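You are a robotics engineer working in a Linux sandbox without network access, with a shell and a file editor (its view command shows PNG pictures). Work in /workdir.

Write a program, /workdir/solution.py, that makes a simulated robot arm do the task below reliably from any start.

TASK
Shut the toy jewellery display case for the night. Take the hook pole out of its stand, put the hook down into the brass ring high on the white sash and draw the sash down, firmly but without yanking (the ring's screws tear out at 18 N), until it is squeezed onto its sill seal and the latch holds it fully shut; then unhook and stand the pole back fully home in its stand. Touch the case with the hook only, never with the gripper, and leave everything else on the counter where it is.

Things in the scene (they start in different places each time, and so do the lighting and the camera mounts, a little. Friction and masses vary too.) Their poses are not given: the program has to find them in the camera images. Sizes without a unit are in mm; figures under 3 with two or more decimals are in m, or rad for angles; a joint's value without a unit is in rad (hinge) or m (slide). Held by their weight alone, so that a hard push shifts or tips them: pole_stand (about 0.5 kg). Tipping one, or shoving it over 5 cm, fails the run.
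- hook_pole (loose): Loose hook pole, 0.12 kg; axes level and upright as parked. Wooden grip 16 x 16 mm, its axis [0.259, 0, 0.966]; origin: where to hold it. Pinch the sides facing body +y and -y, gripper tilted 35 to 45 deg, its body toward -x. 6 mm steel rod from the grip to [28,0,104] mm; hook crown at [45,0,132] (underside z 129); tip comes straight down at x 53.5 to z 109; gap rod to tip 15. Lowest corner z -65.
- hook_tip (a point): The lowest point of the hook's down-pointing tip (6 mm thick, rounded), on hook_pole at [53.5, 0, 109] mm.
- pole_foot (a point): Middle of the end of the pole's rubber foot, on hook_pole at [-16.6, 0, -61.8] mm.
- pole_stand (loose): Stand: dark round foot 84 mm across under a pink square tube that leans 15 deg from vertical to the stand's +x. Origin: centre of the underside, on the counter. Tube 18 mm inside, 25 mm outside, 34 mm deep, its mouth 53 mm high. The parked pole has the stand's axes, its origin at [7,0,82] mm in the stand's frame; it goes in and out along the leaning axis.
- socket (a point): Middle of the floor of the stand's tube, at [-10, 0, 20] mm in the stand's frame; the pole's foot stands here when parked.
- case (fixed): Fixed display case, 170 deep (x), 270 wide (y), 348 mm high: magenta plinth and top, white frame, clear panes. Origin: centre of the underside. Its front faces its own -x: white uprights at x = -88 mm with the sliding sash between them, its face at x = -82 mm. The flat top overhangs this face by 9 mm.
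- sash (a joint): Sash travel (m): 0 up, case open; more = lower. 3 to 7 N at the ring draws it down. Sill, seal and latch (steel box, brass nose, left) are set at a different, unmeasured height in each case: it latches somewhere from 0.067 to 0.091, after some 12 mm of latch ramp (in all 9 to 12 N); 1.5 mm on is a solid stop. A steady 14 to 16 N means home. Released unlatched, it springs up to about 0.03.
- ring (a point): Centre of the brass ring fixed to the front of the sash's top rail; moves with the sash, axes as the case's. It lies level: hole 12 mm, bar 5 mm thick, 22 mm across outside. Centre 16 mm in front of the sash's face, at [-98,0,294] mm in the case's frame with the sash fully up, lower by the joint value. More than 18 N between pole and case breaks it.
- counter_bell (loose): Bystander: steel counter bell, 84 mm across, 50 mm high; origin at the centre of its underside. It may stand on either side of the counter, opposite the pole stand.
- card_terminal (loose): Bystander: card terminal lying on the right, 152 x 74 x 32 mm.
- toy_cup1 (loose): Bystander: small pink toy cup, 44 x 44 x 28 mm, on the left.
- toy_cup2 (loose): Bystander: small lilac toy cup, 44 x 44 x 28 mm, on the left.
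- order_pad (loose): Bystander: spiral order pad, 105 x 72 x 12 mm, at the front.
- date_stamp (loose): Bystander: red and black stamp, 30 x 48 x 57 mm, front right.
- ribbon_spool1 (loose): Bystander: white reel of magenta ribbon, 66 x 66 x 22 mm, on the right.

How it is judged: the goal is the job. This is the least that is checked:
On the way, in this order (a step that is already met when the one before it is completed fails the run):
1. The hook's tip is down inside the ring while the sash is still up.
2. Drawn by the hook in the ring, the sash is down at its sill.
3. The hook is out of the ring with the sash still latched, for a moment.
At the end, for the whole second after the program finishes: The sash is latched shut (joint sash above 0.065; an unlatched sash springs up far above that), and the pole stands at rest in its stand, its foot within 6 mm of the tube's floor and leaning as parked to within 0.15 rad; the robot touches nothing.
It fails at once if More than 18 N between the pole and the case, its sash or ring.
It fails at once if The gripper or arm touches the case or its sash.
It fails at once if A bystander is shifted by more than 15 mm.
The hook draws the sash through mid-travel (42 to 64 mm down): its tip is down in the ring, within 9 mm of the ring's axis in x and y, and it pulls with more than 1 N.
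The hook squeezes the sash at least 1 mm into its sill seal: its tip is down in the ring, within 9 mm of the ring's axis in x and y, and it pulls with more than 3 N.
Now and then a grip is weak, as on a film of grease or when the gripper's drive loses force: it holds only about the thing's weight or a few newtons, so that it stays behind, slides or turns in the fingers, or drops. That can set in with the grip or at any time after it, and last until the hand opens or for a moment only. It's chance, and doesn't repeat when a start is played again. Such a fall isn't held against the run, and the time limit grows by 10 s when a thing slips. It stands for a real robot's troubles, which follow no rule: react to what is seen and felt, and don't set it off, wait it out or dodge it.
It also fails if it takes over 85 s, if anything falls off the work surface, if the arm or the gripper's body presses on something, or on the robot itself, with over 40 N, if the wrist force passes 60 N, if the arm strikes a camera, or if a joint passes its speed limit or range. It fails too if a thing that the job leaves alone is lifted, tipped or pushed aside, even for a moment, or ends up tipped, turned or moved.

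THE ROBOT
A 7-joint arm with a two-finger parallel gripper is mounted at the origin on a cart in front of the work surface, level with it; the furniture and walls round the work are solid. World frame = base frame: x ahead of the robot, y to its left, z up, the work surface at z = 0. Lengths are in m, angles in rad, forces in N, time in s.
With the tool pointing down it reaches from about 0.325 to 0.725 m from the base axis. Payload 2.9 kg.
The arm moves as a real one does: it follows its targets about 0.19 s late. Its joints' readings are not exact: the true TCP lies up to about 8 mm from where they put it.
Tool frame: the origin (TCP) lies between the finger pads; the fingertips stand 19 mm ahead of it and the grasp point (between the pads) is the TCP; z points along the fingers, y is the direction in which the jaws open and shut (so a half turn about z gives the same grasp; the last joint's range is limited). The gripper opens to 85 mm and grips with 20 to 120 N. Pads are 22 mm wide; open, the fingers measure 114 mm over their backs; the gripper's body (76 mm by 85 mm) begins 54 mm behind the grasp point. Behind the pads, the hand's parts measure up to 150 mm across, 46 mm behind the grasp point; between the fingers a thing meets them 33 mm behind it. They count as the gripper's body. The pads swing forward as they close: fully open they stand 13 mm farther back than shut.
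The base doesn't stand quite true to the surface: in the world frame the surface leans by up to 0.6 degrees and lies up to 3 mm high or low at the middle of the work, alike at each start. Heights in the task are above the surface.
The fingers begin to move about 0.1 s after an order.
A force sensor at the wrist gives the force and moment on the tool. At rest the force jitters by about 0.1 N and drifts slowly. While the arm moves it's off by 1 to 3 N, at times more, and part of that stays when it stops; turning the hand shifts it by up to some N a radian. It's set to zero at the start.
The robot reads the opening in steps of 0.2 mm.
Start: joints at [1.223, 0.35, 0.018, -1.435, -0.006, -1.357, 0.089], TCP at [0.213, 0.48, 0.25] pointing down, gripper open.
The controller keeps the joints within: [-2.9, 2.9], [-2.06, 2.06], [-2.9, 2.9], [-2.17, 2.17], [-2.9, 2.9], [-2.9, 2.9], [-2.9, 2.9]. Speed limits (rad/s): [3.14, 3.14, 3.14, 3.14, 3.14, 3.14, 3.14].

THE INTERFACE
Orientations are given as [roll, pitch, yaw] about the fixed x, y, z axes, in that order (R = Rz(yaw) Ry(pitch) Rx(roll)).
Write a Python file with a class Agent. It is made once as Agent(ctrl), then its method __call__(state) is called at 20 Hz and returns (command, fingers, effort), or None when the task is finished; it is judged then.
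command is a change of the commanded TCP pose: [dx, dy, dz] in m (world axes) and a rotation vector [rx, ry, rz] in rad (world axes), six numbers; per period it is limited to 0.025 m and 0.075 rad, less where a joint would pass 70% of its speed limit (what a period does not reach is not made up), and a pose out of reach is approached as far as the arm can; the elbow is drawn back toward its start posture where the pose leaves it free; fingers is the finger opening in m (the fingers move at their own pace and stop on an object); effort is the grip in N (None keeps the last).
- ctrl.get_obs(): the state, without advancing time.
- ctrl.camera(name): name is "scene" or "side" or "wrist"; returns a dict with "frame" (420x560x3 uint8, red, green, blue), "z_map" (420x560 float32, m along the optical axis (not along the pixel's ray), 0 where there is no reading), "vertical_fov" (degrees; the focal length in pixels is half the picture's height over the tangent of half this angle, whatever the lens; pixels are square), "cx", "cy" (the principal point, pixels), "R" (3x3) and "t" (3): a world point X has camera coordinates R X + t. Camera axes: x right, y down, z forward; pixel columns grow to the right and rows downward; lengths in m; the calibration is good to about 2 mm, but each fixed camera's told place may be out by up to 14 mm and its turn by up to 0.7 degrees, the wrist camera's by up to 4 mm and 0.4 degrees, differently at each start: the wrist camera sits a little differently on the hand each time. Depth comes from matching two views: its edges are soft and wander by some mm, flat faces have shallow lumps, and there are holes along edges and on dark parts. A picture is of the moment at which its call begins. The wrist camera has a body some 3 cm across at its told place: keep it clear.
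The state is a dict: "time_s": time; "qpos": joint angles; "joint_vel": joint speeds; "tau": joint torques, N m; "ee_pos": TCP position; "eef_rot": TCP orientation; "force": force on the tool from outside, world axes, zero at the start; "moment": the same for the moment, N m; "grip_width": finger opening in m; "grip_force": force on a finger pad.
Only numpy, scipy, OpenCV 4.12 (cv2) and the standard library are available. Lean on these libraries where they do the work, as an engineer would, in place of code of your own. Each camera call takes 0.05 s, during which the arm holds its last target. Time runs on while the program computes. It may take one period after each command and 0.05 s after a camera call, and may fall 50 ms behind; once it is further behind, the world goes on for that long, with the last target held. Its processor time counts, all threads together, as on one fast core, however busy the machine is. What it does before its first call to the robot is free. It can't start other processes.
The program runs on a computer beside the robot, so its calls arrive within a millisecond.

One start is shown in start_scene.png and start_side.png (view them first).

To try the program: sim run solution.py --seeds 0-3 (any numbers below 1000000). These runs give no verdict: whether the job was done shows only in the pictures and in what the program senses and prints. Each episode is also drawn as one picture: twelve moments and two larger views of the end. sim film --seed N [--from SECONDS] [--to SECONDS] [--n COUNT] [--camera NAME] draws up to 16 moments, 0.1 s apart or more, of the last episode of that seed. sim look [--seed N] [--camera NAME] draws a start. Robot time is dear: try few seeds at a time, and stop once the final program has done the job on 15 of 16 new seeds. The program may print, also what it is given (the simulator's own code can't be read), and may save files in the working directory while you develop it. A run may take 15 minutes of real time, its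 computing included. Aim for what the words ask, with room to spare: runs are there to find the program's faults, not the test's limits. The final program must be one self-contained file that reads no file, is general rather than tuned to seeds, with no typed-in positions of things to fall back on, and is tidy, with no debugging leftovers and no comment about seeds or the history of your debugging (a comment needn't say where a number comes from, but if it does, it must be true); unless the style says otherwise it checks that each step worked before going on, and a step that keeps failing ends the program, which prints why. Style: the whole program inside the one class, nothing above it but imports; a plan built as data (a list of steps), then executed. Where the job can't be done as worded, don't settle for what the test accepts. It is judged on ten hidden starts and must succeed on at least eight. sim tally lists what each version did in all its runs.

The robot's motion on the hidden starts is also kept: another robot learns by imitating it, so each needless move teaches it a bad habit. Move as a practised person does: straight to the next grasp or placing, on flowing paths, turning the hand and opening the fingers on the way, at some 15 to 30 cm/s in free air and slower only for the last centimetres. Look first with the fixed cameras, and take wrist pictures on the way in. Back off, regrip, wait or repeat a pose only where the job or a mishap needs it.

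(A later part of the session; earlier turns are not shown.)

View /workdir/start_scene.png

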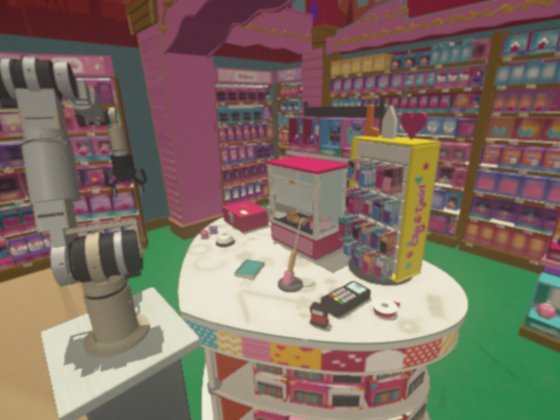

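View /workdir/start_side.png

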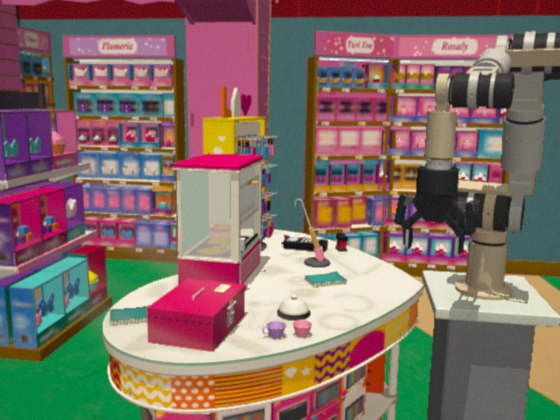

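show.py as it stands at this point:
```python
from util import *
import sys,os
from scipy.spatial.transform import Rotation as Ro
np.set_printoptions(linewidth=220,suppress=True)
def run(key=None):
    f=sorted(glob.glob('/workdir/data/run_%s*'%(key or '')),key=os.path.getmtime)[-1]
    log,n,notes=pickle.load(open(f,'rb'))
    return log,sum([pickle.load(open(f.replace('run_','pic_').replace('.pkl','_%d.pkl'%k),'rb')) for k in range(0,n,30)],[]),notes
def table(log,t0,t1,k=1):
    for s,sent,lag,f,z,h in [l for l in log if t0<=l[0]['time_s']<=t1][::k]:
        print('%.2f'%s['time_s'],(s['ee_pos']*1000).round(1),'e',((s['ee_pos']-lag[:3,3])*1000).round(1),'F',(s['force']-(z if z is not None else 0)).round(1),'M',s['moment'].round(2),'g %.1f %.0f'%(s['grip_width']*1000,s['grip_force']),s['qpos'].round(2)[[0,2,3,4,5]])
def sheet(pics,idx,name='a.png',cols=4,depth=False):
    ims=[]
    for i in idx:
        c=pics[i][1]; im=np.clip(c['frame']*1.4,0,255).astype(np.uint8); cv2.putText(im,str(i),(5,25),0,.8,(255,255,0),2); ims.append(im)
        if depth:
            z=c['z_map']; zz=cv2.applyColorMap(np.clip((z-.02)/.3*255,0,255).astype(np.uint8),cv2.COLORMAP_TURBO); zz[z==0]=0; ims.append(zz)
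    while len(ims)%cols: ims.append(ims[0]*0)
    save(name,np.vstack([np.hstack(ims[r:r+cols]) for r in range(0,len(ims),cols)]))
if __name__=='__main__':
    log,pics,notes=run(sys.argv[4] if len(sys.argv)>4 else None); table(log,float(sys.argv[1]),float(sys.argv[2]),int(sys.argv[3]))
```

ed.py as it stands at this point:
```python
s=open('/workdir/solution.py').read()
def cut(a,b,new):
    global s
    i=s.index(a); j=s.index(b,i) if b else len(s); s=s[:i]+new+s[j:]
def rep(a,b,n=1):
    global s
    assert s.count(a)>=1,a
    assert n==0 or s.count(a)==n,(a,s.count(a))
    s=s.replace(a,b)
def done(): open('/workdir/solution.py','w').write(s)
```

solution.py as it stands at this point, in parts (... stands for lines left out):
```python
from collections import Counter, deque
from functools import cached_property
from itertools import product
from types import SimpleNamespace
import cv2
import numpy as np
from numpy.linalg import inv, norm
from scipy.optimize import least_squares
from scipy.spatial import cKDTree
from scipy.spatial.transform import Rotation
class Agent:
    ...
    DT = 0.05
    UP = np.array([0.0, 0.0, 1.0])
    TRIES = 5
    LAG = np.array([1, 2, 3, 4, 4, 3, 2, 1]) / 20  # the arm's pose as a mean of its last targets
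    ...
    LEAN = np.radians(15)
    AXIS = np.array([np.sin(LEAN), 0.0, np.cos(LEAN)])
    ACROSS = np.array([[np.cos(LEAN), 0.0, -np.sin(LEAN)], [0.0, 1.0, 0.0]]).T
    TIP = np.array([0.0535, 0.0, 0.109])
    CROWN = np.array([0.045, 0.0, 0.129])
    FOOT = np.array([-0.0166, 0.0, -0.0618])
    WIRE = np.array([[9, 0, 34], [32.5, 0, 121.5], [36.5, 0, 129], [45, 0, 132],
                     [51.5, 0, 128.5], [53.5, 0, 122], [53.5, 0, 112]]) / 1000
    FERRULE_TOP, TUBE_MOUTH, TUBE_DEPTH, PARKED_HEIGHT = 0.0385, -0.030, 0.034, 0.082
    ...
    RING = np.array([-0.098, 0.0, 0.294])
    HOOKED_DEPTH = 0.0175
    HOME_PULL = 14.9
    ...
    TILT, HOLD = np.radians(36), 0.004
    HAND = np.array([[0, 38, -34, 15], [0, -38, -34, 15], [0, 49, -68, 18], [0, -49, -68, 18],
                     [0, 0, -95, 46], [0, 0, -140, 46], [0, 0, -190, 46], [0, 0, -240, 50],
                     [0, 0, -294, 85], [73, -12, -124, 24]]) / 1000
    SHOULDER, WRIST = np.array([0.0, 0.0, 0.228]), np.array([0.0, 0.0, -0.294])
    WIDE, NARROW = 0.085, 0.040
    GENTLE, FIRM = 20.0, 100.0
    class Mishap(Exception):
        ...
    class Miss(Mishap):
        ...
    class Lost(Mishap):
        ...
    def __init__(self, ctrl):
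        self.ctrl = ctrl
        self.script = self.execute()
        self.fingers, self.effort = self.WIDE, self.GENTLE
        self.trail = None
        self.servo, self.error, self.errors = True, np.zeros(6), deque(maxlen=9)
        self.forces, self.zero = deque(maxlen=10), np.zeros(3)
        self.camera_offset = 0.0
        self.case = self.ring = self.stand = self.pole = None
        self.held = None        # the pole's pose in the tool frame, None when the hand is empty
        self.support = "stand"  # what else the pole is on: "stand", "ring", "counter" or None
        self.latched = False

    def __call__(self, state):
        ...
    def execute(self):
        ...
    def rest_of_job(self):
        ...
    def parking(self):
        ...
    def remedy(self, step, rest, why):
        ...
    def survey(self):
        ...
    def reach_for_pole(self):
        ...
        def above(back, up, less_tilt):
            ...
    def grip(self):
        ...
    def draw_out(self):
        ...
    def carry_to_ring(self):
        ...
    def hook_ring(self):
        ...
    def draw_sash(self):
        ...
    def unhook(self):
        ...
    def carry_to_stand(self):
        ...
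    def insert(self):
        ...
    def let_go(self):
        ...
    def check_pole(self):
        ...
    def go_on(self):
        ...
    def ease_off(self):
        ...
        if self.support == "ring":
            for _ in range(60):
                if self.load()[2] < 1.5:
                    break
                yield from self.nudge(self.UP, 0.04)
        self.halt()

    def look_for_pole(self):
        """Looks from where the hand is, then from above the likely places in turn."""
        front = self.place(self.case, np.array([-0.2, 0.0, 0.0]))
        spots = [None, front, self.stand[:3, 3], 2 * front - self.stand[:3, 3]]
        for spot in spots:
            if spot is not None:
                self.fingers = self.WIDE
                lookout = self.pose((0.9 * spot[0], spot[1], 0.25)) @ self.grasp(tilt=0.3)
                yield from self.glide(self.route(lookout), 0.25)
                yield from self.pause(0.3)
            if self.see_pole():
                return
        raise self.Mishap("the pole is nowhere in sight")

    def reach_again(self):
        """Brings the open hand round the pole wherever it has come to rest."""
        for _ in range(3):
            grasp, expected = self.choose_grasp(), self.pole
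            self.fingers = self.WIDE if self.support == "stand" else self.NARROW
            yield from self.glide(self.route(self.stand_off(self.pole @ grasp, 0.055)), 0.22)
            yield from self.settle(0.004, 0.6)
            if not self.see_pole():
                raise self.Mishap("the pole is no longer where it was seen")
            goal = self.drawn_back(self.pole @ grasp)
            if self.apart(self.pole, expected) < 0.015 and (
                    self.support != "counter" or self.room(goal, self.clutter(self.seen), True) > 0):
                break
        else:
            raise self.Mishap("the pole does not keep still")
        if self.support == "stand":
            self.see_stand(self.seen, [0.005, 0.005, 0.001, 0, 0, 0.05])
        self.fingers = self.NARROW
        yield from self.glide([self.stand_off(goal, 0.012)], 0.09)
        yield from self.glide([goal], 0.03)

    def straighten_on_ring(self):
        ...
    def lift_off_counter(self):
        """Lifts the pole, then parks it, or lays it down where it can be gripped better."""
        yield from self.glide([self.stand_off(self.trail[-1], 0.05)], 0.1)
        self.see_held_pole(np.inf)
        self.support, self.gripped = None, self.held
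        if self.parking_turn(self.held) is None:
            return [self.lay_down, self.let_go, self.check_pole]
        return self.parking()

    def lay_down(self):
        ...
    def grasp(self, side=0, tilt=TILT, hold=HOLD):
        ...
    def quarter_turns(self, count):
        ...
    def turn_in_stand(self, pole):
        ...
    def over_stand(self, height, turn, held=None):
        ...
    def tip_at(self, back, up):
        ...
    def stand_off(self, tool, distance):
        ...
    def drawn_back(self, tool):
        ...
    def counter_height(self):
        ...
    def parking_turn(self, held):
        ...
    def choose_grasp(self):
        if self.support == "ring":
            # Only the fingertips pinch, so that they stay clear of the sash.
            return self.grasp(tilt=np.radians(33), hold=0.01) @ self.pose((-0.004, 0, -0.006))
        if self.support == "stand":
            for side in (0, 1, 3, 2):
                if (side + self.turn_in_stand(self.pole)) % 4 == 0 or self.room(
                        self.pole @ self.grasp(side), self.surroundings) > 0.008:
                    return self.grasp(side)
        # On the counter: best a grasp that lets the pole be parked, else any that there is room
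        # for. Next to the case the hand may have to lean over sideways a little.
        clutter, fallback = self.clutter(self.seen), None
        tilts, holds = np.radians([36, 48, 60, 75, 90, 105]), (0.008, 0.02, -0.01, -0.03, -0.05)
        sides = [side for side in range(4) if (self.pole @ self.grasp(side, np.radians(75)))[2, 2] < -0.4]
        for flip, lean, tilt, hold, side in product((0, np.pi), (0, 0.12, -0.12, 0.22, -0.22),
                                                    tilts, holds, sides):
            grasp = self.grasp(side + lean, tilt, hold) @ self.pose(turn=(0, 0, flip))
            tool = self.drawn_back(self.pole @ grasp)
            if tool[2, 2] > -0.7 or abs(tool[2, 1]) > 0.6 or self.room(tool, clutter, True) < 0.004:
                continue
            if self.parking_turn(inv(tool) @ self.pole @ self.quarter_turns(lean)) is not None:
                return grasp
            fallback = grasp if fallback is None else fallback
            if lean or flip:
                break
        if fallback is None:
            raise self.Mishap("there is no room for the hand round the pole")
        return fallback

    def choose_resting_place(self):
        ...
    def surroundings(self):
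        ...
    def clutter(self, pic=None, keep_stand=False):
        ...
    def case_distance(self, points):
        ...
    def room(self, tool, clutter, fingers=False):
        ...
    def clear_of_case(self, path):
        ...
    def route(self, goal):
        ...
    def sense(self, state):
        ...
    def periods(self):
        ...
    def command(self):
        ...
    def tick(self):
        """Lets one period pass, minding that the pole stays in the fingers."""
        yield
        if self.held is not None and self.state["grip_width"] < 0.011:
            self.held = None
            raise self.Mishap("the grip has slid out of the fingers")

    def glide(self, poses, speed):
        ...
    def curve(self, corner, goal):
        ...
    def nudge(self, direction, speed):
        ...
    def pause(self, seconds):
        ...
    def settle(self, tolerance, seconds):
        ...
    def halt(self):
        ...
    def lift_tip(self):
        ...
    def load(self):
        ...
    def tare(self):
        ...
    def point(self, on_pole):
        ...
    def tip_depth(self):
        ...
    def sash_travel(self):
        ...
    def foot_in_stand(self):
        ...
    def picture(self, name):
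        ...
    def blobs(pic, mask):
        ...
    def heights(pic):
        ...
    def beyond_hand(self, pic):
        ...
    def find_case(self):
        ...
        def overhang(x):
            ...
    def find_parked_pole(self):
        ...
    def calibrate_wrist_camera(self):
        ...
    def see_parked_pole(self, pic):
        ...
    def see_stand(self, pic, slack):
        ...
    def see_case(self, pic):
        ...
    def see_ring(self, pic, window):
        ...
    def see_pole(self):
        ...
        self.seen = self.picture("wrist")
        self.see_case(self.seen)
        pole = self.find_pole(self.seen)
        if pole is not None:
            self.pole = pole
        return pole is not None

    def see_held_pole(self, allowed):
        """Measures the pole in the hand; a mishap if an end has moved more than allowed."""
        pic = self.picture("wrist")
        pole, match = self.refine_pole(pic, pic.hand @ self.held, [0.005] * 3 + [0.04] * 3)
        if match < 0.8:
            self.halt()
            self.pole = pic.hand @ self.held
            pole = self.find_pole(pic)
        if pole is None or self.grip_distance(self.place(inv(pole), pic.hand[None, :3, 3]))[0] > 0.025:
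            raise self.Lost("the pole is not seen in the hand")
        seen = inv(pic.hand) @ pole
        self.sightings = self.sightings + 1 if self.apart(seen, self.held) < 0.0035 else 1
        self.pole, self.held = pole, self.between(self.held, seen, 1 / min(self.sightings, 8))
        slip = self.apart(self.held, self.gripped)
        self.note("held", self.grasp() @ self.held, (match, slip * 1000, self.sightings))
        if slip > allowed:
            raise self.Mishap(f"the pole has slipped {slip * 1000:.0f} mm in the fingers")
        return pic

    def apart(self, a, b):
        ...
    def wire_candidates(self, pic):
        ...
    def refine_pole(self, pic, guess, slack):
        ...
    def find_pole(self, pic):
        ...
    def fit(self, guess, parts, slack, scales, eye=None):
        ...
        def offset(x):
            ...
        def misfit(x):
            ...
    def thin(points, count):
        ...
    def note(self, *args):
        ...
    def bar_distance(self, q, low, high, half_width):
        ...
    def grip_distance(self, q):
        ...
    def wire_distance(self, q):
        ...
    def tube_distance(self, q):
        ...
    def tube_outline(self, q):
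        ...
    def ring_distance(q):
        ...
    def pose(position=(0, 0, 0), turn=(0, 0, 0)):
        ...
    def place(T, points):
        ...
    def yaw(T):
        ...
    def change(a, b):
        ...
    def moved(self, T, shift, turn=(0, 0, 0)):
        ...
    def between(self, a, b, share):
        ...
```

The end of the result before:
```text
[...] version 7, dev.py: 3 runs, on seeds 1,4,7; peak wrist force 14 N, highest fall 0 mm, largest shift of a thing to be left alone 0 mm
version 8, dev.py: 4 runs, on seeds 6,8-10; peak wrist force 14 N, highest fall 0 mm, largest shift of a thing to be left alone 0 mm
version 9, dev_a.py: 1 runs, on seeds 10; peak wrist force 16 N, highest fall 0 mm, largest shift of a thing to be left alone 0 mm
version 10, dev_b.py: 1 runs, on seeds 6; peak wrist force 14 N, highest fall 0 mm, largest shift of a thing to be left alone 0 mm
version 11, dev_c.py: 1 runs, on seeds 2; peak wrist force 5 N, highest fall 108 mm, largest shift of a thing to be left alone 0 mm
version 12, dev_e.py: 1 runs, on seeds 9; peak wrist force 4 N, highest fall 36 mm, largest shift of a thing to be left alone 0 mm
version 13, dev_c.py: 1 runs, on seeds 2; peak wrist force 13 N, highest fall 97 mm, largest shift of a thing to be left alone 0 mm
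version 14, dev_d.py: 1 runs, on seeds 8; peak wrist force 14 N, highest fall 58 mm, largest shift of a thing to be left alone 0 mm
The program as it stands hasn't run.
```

```bash
cd /workdir && sed -n 276,315p solution.py; echo ......; sed -n 821,840p solution.py; echo; sed -n 1100,1130p solution.py; cat out_d.txt | cut -c1-200; cat out_e.txt | cut -c1-200; cat out_a.txt | cut -c1-200
```

View /workdir/start_scene.png

```text
    def carry_to_stand(self):
        """Carries the pole to above the tube."""
        self.turn = self.parking_turn(self.held)
        if self.turn is None:
            raise self.Mishap("the pole cannot be parked as it is held")
        self.misses = 0
        path = self.route(self.over_stand(0.072, self.turn))
        yield from self.glide(path[:6], 0.24)
        self.see_held_pole(np.inf)
        yield from self.glide(path[6:-1] + [self.over_stand(0.072, self.turn)], 0.2)

    def insert(self):
        """Lines the foot up with the tube by sight and lowers it until it meets the floor."""
        axis = self.stand[:3, :3] @ self.AXIS
        for height, speed in ((0.052, 0.06), (0.044, 0.03), (0.040, 0.015)):
            yield from self.glide([self.over_stand(height, self.turn)], speed)
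            self.see_stand(self.see_held_pole(np.inf), [0.003, 0.003, 0.0005, 0, 0, 0.01])
        # After a miss, try round the spot where the tube is seen.
        angle = 2 * np.pi * self.misses / 3
        aside = 0.0015 * min(self.misses, 1) * np.array([np.cos(angle), np.sin(angle), 0])
        yield from self.glide([self.moved(self.over_stand(0.039, self.turn), self.stand[:3, :3] @ aside)], 0.015)
        self.tare()
        rim, foot = self.TUBE_DEPTH, self.foot_in_stand()
        while self.load() @ axis < 3 and foot @ self.AXIS > -0.006:
            height = foot @ self.AXIS
            if abs(height - rim) < 0.0005:
                self.note("foot", self.pose(foot - height * self.AXIS))
            self.support = "stand" if height < rim - 0.008 else None
            astray = height > rim + 0.001 and norm((foot - aside) @ self.ACROSS) > 0.0012
            speed = 0.005 if astray else 0.04 if 0.013 < height < rim - 0.002 else 0.014
            yield from self.nudge(-axis, speed)
            foot = self.foot_in_stand()
        height = foot @ self.AXIS
        self.halt()
        self.note("touch %.4f" % height)
        if height > 0.006:
            self.misses += 1
            self.support = None
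            raise self.Miss("the foot caught on the tube")

......
        return self.pose((middle[0], middle[1], self.PARKED_HEIGHT))

    def calibrate_wrist_camera(self):
        """Finds the camera's sideways error from the open pads, which lie evenly about the TCP."""
        pic = self.picture("wrist")
        x, y, z = self.place(inv(pic.hand), pic.points).T
        pads = (abs(x) < 0.008) & (z > -0.025) & (z < 0)
        faces = [y[pads & (abs(y - side * self.state["grip_width"] / 2) < 0.009)] for side in (1, -1)]
        if min(map(len, faces)) > 15:
            self.camera_offset += np.mean([np.median(face) for face in faces])

    def see_parked_pole(self, pic):
        """Fits the pole and its tube together, starting from the fixed cameras' rough place."""
        q = self.place(inv(self.pole), pic.points)
        near = (norm(q[:, :2], axis=1) < 0.09) & (q[:, 2] > -0.06) & (q[:, 2] < 0.15)
        near &= self.beyond_hand(pic)
        points, q, tan, pink = pic.points[near], q[near], pic.tan[near], pic.pink[near]
        grip = tan & (q[:, 2] < 0.055)
        if grip.sum() < 25:
            raise self.Mishap("the wrist camera does not see the pole")


    def between(self, a, b, share):
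        step = self.change(a, b) * share
        return self.moved(a, step[:3], step[3:])
seed 8: ran (63.63 s, 3.73 s of it while the program computed)
  peaks (forces smoothed over 0.04 s; joint_speed as a share of its limit): {'wrist_N': 14.36, 'joint_speed': 0.5}
  printed:
    0.20 case [708.3  82.2   0. ] [0.  0.  4.4] 0 pic 2 cpu 10
    0.20 pole [476.7 259.   82. ] [0. 0. 0.] 0 pic 2 cpu 11
    1.65 rough [477.  270.3  86.9] [-0.7  4.6 -9.8] 0.98 pic 3 cpu 79
    2.05 parked [477.7 271.9  85.8] [ 0.1  4.6 -7.8] 0.99 pic 4 cpu 91
    3.85 held [ 0.7 -0.4 -0.3] [ 0.4 -0.   1.3] [1.   1.06 1.  ] pic 5 cpu 47
    5.10 ring [617.7  83.  293. ] [0.  0.  4.4] [  1. 181.] pic 7 cpu 71
    5.55 ring [618.1  83.  293.9] [0.  0.  4.4] [  1. 221.] pic 8 cpu 83
    6.95 tip [ 0.   0.3 -0.2] [ 0.3  0.  -0.2] 0 pic 9 cpu 153
    7.65 bearing 0.0147
    12.10 home 0.0770 pull 14.6
    14.60 search [595.5 246.5  13.7] [-170.   -71.    -7.9] 0.67 pic 19 cpu 237
    14.6 s, insert: the pole is not seen in the hand
    19.44 injection ends
    20.49 case [716.7  90.6   0. ] [0.  0.  4.9] 0.89 pic 20 cpu 22
    23.04 case [717.   90.6   0. ] [0.  0.  4.9] 1.0 pic 21 cpu 15
    23.04 search [582.2 251.5  15.2] [-89.4  -2.2 110.9] 0.45 pic 21 cpu 139
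    23.04 found on counter [582.8 251.7  15.3] [-88.9  -1.1 110.7] 0 pic 21 cpu 199
    23.04 foot [193.1   9.3 -11.5] [0. 0. 0.] 0 pic 21 cpu 203
    25.56 search [604.5 254.1  11.8] [90.5 -4.  82.1] 0.73 pic 22 cpu 119
    27.79 search [602.7 253.5  13.4] [90.7 -4.8 81.5] 0.44 pic 23 cpu 126
    29.2 s, lift_off_counter: bumped into something
    30.29 search [604.2 254.6  13.5] [89.   1.3 81.7] 0.66 pic 24 cpu 183
    30.29 found on counter [602.9 254.4  13.5] [89.2  0.6 81.7] 0 pic 24 cpu 226
    30.29 foot [ 88.5 -16.3 -12.4] [0. 0. 0.] 0 pic 24 cpu 226
    31.95 search [602.5 253.2  13.3] [89.4  0.  82.7] 0.52 pic 25 cpu 110
    34.04 held [40.3  0.4  2.4] [69.9 -5.5 75.6] [0.97 2.17 1.  ] pic 26 cpu 27
    40.02 search [570.9 203.7  14. ] [ 90.5   0.1 -78.4] 0.76 pic 27 cpu 146
    40.02 found on counter [573.6 205.1  14. ] [ 90.4   0.9 -78.6] 0 pic 27 cpu 170
    40.02 foot [181.  -17.  -10.5] [0. 0. 0.] 0 pic 27 cpu 170
    44.13 case [716.9  90.6   0. ] [0.  0.  4.9] 0.99 pic 28 cpu 23
    44.1 s, reach_again: the pole is no longer where it was seen
    45.18 case [716.8  90.6   0. ] [0.  0.  4.8] 1.0 pic 29 cpu 15
    46.58 case [717.1  90.6   0. ] [0. 0. 5.] 1.0 pic 30 cpu 19
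    46.58 search [572.4 203.1  14.1] [ 91.3  -2.4 -78.3] 0.69 pic 30 cpu 159
    46.58 found on counter [572.9 203.3  14.1] [ 91.2  -1.6 -78.7] 0 pic 30 cpu 175
    46.58 foot [180.6 -19.  -10.3] [0. 0. 0.] 0 pic 30 cpu 175
    48.72 case [716.8  90.6   0. ] [0.  0.  4.9] 0.99 pic 31 cpu 15
    48.7 s, reach_again: the pole is no longer where it was seen
    49.77 case [716.8  90.6   0. ] [0.  0.  4.9] 0.99 pic 32 cpu 15
    51.17 case [717.1  90.6   0. ] [0.  0.  4.9] 1.0 pic 33 cpu 11
    51.17 search [572.5 203.   14.1] [ 93.5  -9.6 -78.8] 0.62 pic 33 cpu 95
    51.17 found on counter [572.4 202.9  14.2] [ 93.3  -8.4 -78.8] 0 pic 33 cpu 143
    51.17 foot [180.1 -19.3  -9.9] [0. 0. 0.] 0 pic 33 cpu 143
    53.24 case [716.5  90.6   0. ] [0.  0.  4.9] 0.97 pic 34 cpu 11
    53.2 s, reach_again: the pole is no longer where it was seen
    54.29 case [716.5  90.6   0. ] [0.  0.  4.9] 0.98 pic 35 cpu 11
    55.74 case [716.9  90.6   0. ] [0. 0. 5.] 0.99 pic 36 cpu 11
    55.74 search [571.5 203.4  13.4] [ 90.2   2.2 -78.5] 0.67 pic 36 cpu 91
    55.74 found on counter [572.2 204.1  13.5] [ 90.5   0.5 -78.8] 0 pic 36 cpu 127
    55.74 foot [179.9 -18.4 -11. ] [0. 0. 0.] 0 pic 36 cpu 127
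    58.02 case [716.7  90.6   0. ] [0.  0.  4.7] 0.99 pic 37 cpu 11
    58.0 s, reach_again: the pole is no longer where it was seen
    59.08 case [716.9  90.6   0. ] [0.  0.  4.9] 1.0 pic 38 cpu 15
    60.08 case [716.8  90.6   0. ] [0. 0. 5.] 0.99 pic 39 cpu 15
    60.08 search [572.4 204.1  13.3] [ 91.3  -1.8 -78.4] 0.65 pic 39 cpu 107
    60.08 found on counter [572.5 204.2  13.4] [ 91.2  -2.2 -78.4] 0 pic 39 cpu 151
    60.08 foot [179.9 -17.9 -11.1] [0. 0. 0.] 0 pic 39 cpu 151
    62.18 case [716.6  90.6   0. ] [0.  0.  4.7] 0.99 pic 40 cpu 11
    62.2 s, reach_again: the pole is no longer where it was seen
    Giving up: reach_again keeps failing.
    weak drive 14.1 19.39 94
    saved 124f76
seed 8 drawn, picture: /workdir/pics/film_32_8.png
1 run
seed 9: ran (41.83 s, 2.23 s of it while the program computed)
  peaks (forces smoothed over 0.04 s; joint_speed as a share of its limit): {'wrist_N': 3.86, 'joint_speed': 0.7}
  printed:
    0.26 case [731.5  31.6   0. ] [0.  0.  3.7] 0 pic 2 cpu 11
    0.26 pole [472.4 267.7  82. ] [0. 0. 0.] 0 pic 2 cpu 11
    1.71 rough [473.7 268.2  87.5] [ -0.8   4.3 -12.8] 0.97 pic 3 cpu 106
    2.11 stand [469.1 269.4  84.9] [  0.    0.  -12.8] [  0.87 523.   116.  ] pic 4 cpu 31
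    2.11 parked [473.5 267.6  86.9] [ -0.3   4.6 -12.8] 0.97 pic 4 cpu 55
    3.86 held [ 0.5 -0.5 -0.9] [-0.1  0.1  0. ] [1.   0.75 1.  ] pic 5 cpu 62
    4.66 search [614.4 186.3  21.7] [100.6 -16.4  68.4] 0.49 pic 6 cpu 149
    4.7 s, carry_to_ring: the pole is not seen in the hand
    9.22 injection ends
    12.68 case [746.3  32.6   0. ] [0.  0.  4.8] 1.0 pic 8 cpu 19
    14.03 case [744.8  32.4   0. ] [0.  0.  4.8] 0.99 pic 9 cpu 23
    16.46 case [746.3  32.6   0. ] [0.  0.  4.9] 1.0 pic 10 cpu 27
    16.5 s, check_pole: the pole is nowhere in sight
    17.15 case [746.2  32.6   0. ] [0.  0.  4.8] 1.0 pic 11 cpu 19
    18.49 case [746.4  32.6   0. ] [0.  0.  5.1] 1.0 pic 12 cpu 23
    19.89 case [744.8  32.4   0. ] [0.  0.  4.8] 1.0 pic 13 cpu 39
    22.38 case [746.3  32.6   0. ] [0.  0.  4.8] 1.0 pic 14 cpu 19
    22.4 s, check_pole: the pole is nowhere in sight
    22.93 case [746.2  32.6   0. ] [0.  0.  4.9] 1.0 pic 15 cpu 20
    24.32 case [746.5  32.6   0. ] [0. 0. 5.] 1.0 pic 16 cpu 23
    25.72 case [744.8  32.4   0. ] [0.  0.  4.8] 1.0 pic 17 cpu 31
    28.19 case [746.5  32.6   0. ] [0.  0.  4.7] 1.0 pic 18 cpu 47
    28.2 s, check_pole: the pole is nowhere in sight
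    28.88 case [746.1  32.5   0. ] [0.  0.  4.9] 1.0 pic 19 cpu 23
    30.27 case [746.4  32.6   0. ] [0. 0. 5.] 0.99 pic 20 cpu 31
    31.68 case [744.9  32.4   0. ] [0.  0.  4.9] 0.99 pic 21 cpu 53
    34.16 case [746.5  32.6   0. ] [0.  0.  4.8] 1.0 pic 22 cpu 46
    34.2 s, check_pole: the pole is nowhere in sight
    34.82 case [746.3  32.6   0. ] [0.  0.  4.9] 1.0 pic 23 cpu 45
    36.23 case [746.3  32.6   0. ] [0.  0.  4.9] 1.0 pic 24 cpu 19
    37.62 case [745.   32.4   0. ] [0. 0. 5.] 0.99 pic 25 cpu 19
    40.09 case [746.3  32.6   0. ] [0.  0.  4.7] 1.0 pic 26 cpu 23
    40.1 s, check_pole: the pole is nowhere in sight
    Giving up: check_pole keeps failing.
    weak drive 4.21 9.18 89
    saved 356266
seed 9 drawn, picture: /workdir/pics/film_34_9.png
1 run
seed 10: ran (28.9 s, 0.15 s of it while the program computed)
  peaks (forces smoothed over 0.04 s; joint_speed as a share of its limit): {'wrist_N': 16.37, 'joint_speed': 0.42}
  printed:
    0.20 case [745.3  36.3   0. ] [ 0.   0.  -5.6] 0 pic 2 cpu 11
    0.20 pole [ 502.  -197.3   82. ] [0. 0. 0.] 0 pic 2 cpu 11
    3.25 rough [ 505.2 -201.5   86.1] [-0.1  4.1 -3.6] 0.99 pic 3 cpu 124
    3.65 parked [ 505.4 -200.7   86.1] [ 0.6  4.1 -4.2] 1.0 pic 4 cpu 99
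    5.85 held [-0.2  0.5  3. ] [ 0.3 -0.2 -0.6] [0.99 2.   1.  ] pic 5 cpu 23
    7.20 ring [650.3  32.3 294.9] [ 0.   0.  -5.6] [  1. 205.] pic 7 cpu 51
    7.60 ring [650.3  31.6 294.2] [ 0.   0.  -5.6] [  1. 138.] pic 8 cpu 70
    8.85 tip [0.3 0.9 0.6] [-0.1 -0.   0.2] 0 pic 9 cpu 85
    8.90 tip [ 0.2  0.9 -1. ] [-0.1 -0.   0.2] 0 pic 9 cpu 90
    9.55 bearing 0.0146
    11.80 held [ 7.4 -0.7 10.7] [-0.4 -3.5 -0.5] [ 0.99 13.74  1.  ] pic 13 cpu 43
    12.35 held [20.5 -0.4 15.5] [-0.8 -6.  -2.7] [ 0.97 29.57  1.  ] pic 14 cpu 39
    12.3 s, draw_sash: the pole has slipped 30 mm in the fingers
    12.35 injection ends
    13.35 search [645.2  29.1 110.7] [ -0.9 -20.7 -11.4] 0.64 pic 15 cpu 126
    13.35 found on ring [645.1  29.  110.7] [ -0.9 -20.7 -11.5] 0 pic 15 cpu 146
    13.35 foot [151.2 238.6  24. ] [0. 0. 0.] 0 pic 15 cpu 146
    14.35 again [644.2  35.5 108.5] [  1.4 -19.5 -10.8] 0.99 pic 16 cpu 55
    17.40 held [11.3 -0.4 -2. ] [ 0.2 -3.8  0.7] [1.   3.72 1.  ] pic 17 cpu 35
    20.70 home 0.0743 pull 14.2
    25.25 foot [ 0.5  0.3 -0.1] [0. 0. 0.] 0 pic 26 cpu 175
    25.30 foot [ 0.4  0.1 -0.1] [0. 0. 0.] 0 pic 26 cpu 179
    26.50 touch 0.0026
    27.50 search [ 505.  -200.7   86.5] [-0.2  4.1 -4.9] 0.78 pic 27 cpu 131
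    27.50 found on stand [ 505.  -200.7   86.4] [-0.2  4.1 -4.6] 0 pic 27 cpu 147
    27.50 foot [ 0.2 -0.   3.2] [0. 0. 0.] 0 pic 27 cpu 147
    The sash is latched and the pole is back in its stand.
    weak drive 11.7 12.25 11
    saved cf4a5a
seed 10 drawn, picture: /workdir/pics/film_29_10.png
1 run
```

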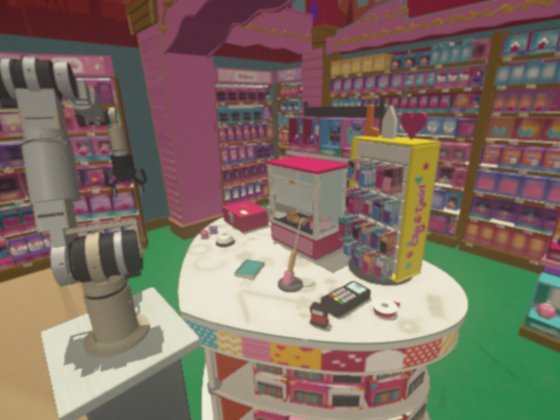

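```bash
cd /workdir && sim film --seed 8 --from 32.5 --to 40 --n 16 --camera side; python3 show.py 33 40 5 124f
```

```text
picture: /workdir/pics/part_1_8.png
33.04 [567.7 247.1  30.7] e [ 0.2 -1.5 -0.4] F [-0.9 -0.5  0.6] M [-0.02  0.17 -0.02] g 27.1 0 [ 0.59 -0.09 -1.65 -0.1  -0.58]
33.29 [567.7 247.5  28. ] e [-0.1 -1.  -0.4] F [-1.2 -0.6  0.4] M [-0.02  0.17 -0.  ] g 22.4 0 [ 0.59 -0.09 -1.65 -0.1  -0.58]
33.54 [567.5 248.9  28.1] e [-0.3  0.4 -0.3] F [-2.3 -3.2  2.1] M [-0.33  0.32 -0.17] g 12.8 101 [ 0.6  -0.09 -1.65 -0.1  -0.58]
33.79 [564.2 248.   28.9] e [-2.8 -0.5 -5.3] F [-1.9 -1.2 -1.7] M [-0.08  0.39 -0.02] g 12.8 101 [ 0.6  -0.09 -1.65 -0.1  -0.59]
34.67 [563.3 248.5  69.4] e [ 6.6  1.1 -9.2] F [-0.6 -0.3 -0.9] M [-0.05  0.25 -0.02] g 12.8 101 [ 0.61 -0.09 -1.64 -0.1  -0.66]
34.92 [542.7 247.7  97.7] e [1.9 1.7 4.9] F [-0.8 -0.9 -1.1] M [-0.04  0.28 -0.01] g 12.8 101 [ 0.64 -0.11 -1.68 -0.09 -0.69]
35.17 [503.8 245.8 125.4] e [1.8 3.1 1.7] F [-2.2 -0.6 -1.4] M [-0.04  0.29 -0.01] g 12.8 101 [ 0.7  -0.13 -1.76 -0.1  -0.72]
35.42 [466.3 243.1 157.7] e [0.6 3.6 1.8] F [-1.7 -1.4 -0.2] M [-0.07  0.35 -0.02] g 12.8 101 [ 0.76 -0.15 -1.81 -0.11 -0.78]
35.67 [448.9 240.4 197.1] e [-3.2  2.  -2.2] F [-1.8 -0.6 -1.4] M [-0.06  0.3  -0.01] g 12.8 101 [ 0.78 -0.15 -1.8  -0.12 -0.88]
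35.92 [449.1 238.8 247.2] e [-2.4  0.4 -1.6] F [-0.5 -0.7 -1.2] M [-0.04  0.27 -0.01] g 12.8 101 [ 0.78 -0.15 -1.71 -0.12 -1.01]
36.17 [437.2 232.2 282.9] e [-0.2 -4.6 -1.6] F [-0.9 -1.9 -1.2] M [-0.08  0.28 -0.03] g 12.8 101 [ 0.78 -0.14 -1.67 -0.12 -1.12]
36.42 [408.4 235.2 292.1] e [0.7 2.2 2.1] F [-2.1  0.7  0.2] M [0.11 0.29 0.02] g 12.8 101 [ 0.81 -0.14 -1.67 -0.09 -1.19]
36.67 [409.7 233.6 292.4] e [-3.   1.6  2.4] F [-1.5 -0.9 -0.7] M [-0.04  0.2  -0.  ] g 12.8 101 [ 0.78 -0.15 -1.62 -0.03 -1.24]
36.92 [429.8 234.6 292. ] e [-3.5  2.3  2. ] F [-1.1 -0.1  0.4] M [-0.04  0.15 -0.01] g 12.8 101 [ 0.72 -0.16 -1.53  0.05 -1.29]
37.17 [456.3 235.5 291.7] e [-3.5  2.4  1.7] F [-0.3  0.2 -1.6] M [0.12 0.23 0.01] g 12.2 103 [ 0.65 -0.17 -1.43  0.13 -1.35]
37.42 [480.6 233.9 291.3] e [-2.7  0.2  1.3] F [-0.2  0.8 -0.8] M [-0.09  0.02 -0.01] g 12.2 98 [ 0.58 -0.17 -1.34  0.21 -1.39]
37.67 [489.4 230.2 291. ] e [-0.7 -2.6  1.6] F [-0.4  1.2  0.2] M [-0.13 -0.03  0.  ] g 12.2 98 [ 0.53 -0.17 -1.31  0.28 -1.41]
37.92 [487.2 227.8 271.8] e [ 2.3 -3.6  1. ] F [-0.4 -0.4 -0.7] M [-0.19 -0.01  0.  ] g 12.2 98 [ 0.51 -0.17 -1.37  0.32 -1.36]
38.17 [486.8 227.9 228.3] e [ 2.7 -3.4  4.1] F [ 0.9 -0.8 -1.2] M [-0.2  -0.01  0.01] g 12.2 98 [ 0.49 -0.16 -1.45  0.33 -1.25]
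38.42 [486.5 228.9 179.9] e [ 2.3 -2.3  3.5] F [ 0.8  0.5 -0.7] M [-0.2  -0.02 -0.  ] g 12.2 98 [ 0.48 -0.13 -1.53  0.34 -1.14]
38.67 [485.  230.  146.7] e [ 0.8 -1.3  0.8] F [ 0.1  0.3 -0.4] M [-0.19 -0.02  0.01] g 12.2 98 [ 0.46 -0.11 -1.58  0.35 -1.07]
38.92 [483.5 230.5 126.5] e [-0.6 -0.8 -2.3] F [-0.5 -0.1  1.9] M [-0.21 -0.02  0.  ] g 12.2 98 [ 0.45 -0.09 -1.61  0.35 -1.03]
39.17 [483.1 231.3 122.4] e [-1.1  0.1 -3.7] F [-0.4  0.1  1.7] M [-0.19 -0.01  0.  ] g 25.7 0 [ 0.44 -0.07 -1.61  0.34 -1.02]
39.42 [482.8 230.5 125.9] e [-1.4 -0.5 -4.9] F [ 0.1 -0.3  1. ] M [-0.18 -0.04  0.  ] g 40.0 0 [ 0.43 -0.06 -1.61  0.33 -1.02]
39.67 [482.7 227.9 147.2] e [-1.7 -0.6 -2.8] F [-0.6  0.2  1.3] M [-0.17 -0.02  0.01] g 60.4 0 [ 0.42 -0.05 -1.6   0.32 -1.07]
39.92 [484.5 223.9 182.3] e [-0.3  0.  -2.1] F [-0.3  0.4  1.4] M [-0.18 -0.    0.  ] g 65.0 0 [ 0.4  -0.04 -1.56  0.3  -1.14]
```

View /workdir/pics/part_1_8.png

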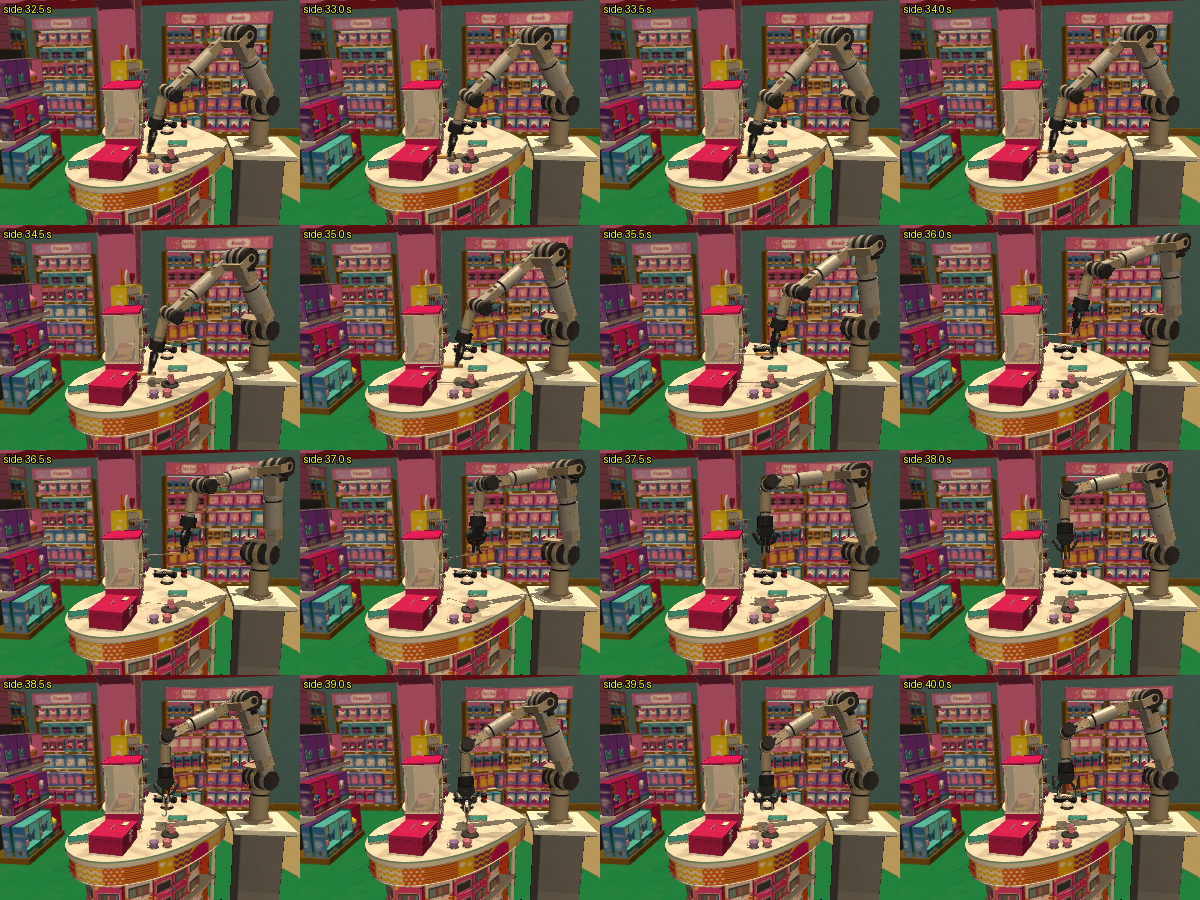

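```bash
cd /workdir && cp solution.py v2.py && cat > e1.py <<'EOF'
from ed import *
# 1: an empty hand is told from a lost hold
rep('''        if pole is None or self.grip_distance(self.place(inv(pole), pic.hand[None, :3, 3]))[0] > 0.025:
            raise self.Lost("the pole is not seen in the hand")
''','''        if pole is None and self.state["grip_force"] > 0.5:
            raise self.Lost("the pole is not seen in the hand")
        if pole is None or self.grip_distance(self.place(inv(pole), pic.hand[None, :3, 3]))[0] > 0.025:
            self.pole, self.held = self.pole if pole is None else pole, None
            raise self.Mishap("the pole has dropped out of the hand")
''')
rep('''            self.held = None
            raise self.Mishap("the grip has slid out of the fingers")
''','''            self.pole, self.held = self.hand @ self.held, None
            raise self.Mishap("the grip has slid out of the fingers")
''')
# 2: lookouts
cut('    def look_for_pole(self):','    def reach_again','''    def look_for_pole(self):
        """Looks from where the hand is, then from above the likely places in turn."""
        if self.see_pole():
            return
        self.fingers = self.WIDE
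        last = self.place(self.pole, self.WIRE[0])
        front, stand = self.place(self.case, np.array([-0.2, 0.0, 0.0])), self.stand[:3, 3]
        for spot in (last, front, stand, 2 * front - stand):
            # Beside the case, look from farther out, so that its corner hides nothing.
            aside = self.place(inv(self.case), spot)[1]
            y = spot[1] + 0.06 * np.sign(aside) * (0.1 < abs(aside) < 0.2)
            lookout = self.pose((min(0.9 * spot[0], front[0]), y, 0.25)) @ self.grasp(tilt=0.3)
            yield from self.glide(self.route(lookout), 0.25)
            yield from self.pause(0.3)
            if self.see_pole():
                return
        raise self.Mishap("the pole is nowhere in sight")

''')
rep('''            if not self.see_pole():
                raise self.Mishap("the pole is no longer where it was seen")
''','''            if not self.see_pole() and not self.see_grip(self.seen):
                raise self.Mishap("the pole is no longer where it was seen")
''')
rep('''    def see_held_pole(self, allowed):''','''    def see_grip(self, pic):
        """Measures a pole that is roughly known by its wood alone, for when the hook is hidden."""
        wood = pic.points[pic.tan]
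        wood = wood[self.grip_distance(self.place(inv(self.pole), wood)) < 0.012]
        if len(wood) < 60:
            return False
        pole, match = self.fit(self.pole, [(self.thin(wood, 120), self.grip_distance)],
                               [0.005] * 3 + [0.05] * 3, (0.004, 0.001), pic.eye)
        if match > 0.8:
            self.pole = pole
        return match > 0.8

    def see_held_pole(self, allowed):''')
# 3: lift straight up
rep('''        yield from self.glide([self.stand_off(self.trail[-1], 0.05)], 0.1)
        self.see_held_pole(np.inf)
        self.support, self.gripped''','''        yield from self.glide([self.moved(self.trail[-1], 0.05 * self.UP)], 0.1)
        self.see_held_pole(np.inf)
        self.support, self.gripped''')
rep("(0.008, 0.02, -0.01, -0.03, -0.05)","(0.008, 0.02, -0.01, -0.03, -0.04)")
done()
EOF
python3 e1.py && cat off3.py | head -40; head -5 out_b.txt out_c.txt; history | tail -5
```

```text
from off import *
from show import run
import sys
for key in sys.argv[1:]:
  log,pics,notes=run(key); print(key)
  c,a=mk(); c.d={n:p for n,p,_ in pics[:3]}; c.d['st']=pics[0][2]; a.sense(c.d['st']); list(a.survey())
  def pic(k):
    c.d={'wrist':pics[k][1],'st':pics[k][2]}; a.sense(pics[k][2]); return a.picture('wrist')
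  a.see_parked_pole(pic(3)); p=pic(4); a.see_stand(p,[0.005, 0.005, 0.005, 0, 0, 0.1]); a.pole=a.moved(a.pole,0,a.UP*(a.yaw(a.stand)-a.yaw(a.pole)))
  t=time.process_time(); T,m=a.refine_pole(p,a.pole,[.005]*3+[.02,.02,.01]); a.note('parked',T,(m,time.process_time()-t))
  a.held=a.gripped=np.linalg.inv(a.grasp()); a.sightings=0; a.halt=lambda:0
  for k in [n[4] for n in notes if n[1]=='held'][:2]+([13,14] if key=='cf4a' else []):
    pic(k); t=time.process_time()
    try: a.see_held_pole(9)
    except Exception as e: print(e)
    a.held=a.gripped
  if key=='7f12':
    for k in (7,9,10):
      a.held=None; a.seen=pic(k); a.see_case(a.seen); T=a.find_pole(a.seen)
      if T is None: continue
      a.pole=T; a.support='counter'; a.note('found',T); t=time.process_time()
      try: g=a.choose_grasp(); a.note('tool',a.drawn_back(T@g)); a.note('g',np.linalg.inv(a.grasp())@g,(time.process_time()-t))
      except a.Mishap as e: print(e)
==> out_b.txt <==
seed 6: ran (23.93 s, 0.23 s of it while the program computed)
  peaks (forces smoothed over 0.04 s; joint_speed as a share of its limit): {'wrist_N': 14.52, 'joint_speed': 0.29}
  printed:
    0.20 case [711.   46.4   0. ] [ 0.   0.  -2.4] 0 pic 2 cpu 11
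    0.20 pole [507.6 258.1  82. ] [0. 0. 0.] 0 pic 2 cpu 15

==> out_c.txt <==
seed 2: ran (43.82 s, 1.47 s of it while the program computed)
  peaks (forces smoothed over 0.04 s; joint_speed as a share of its limit): {'wrist_N': 13.3, 'joint_speed': 0.62}
  printed:
    0.26 case [701.4  38.5   0. ] [ 0.   0.  -7.1] 0 pic 2 cpu 11
    0.26 pole [ 508.4 -165.6   82. ] [0. 0. 0.] 0 pic 2 cpu 11
```

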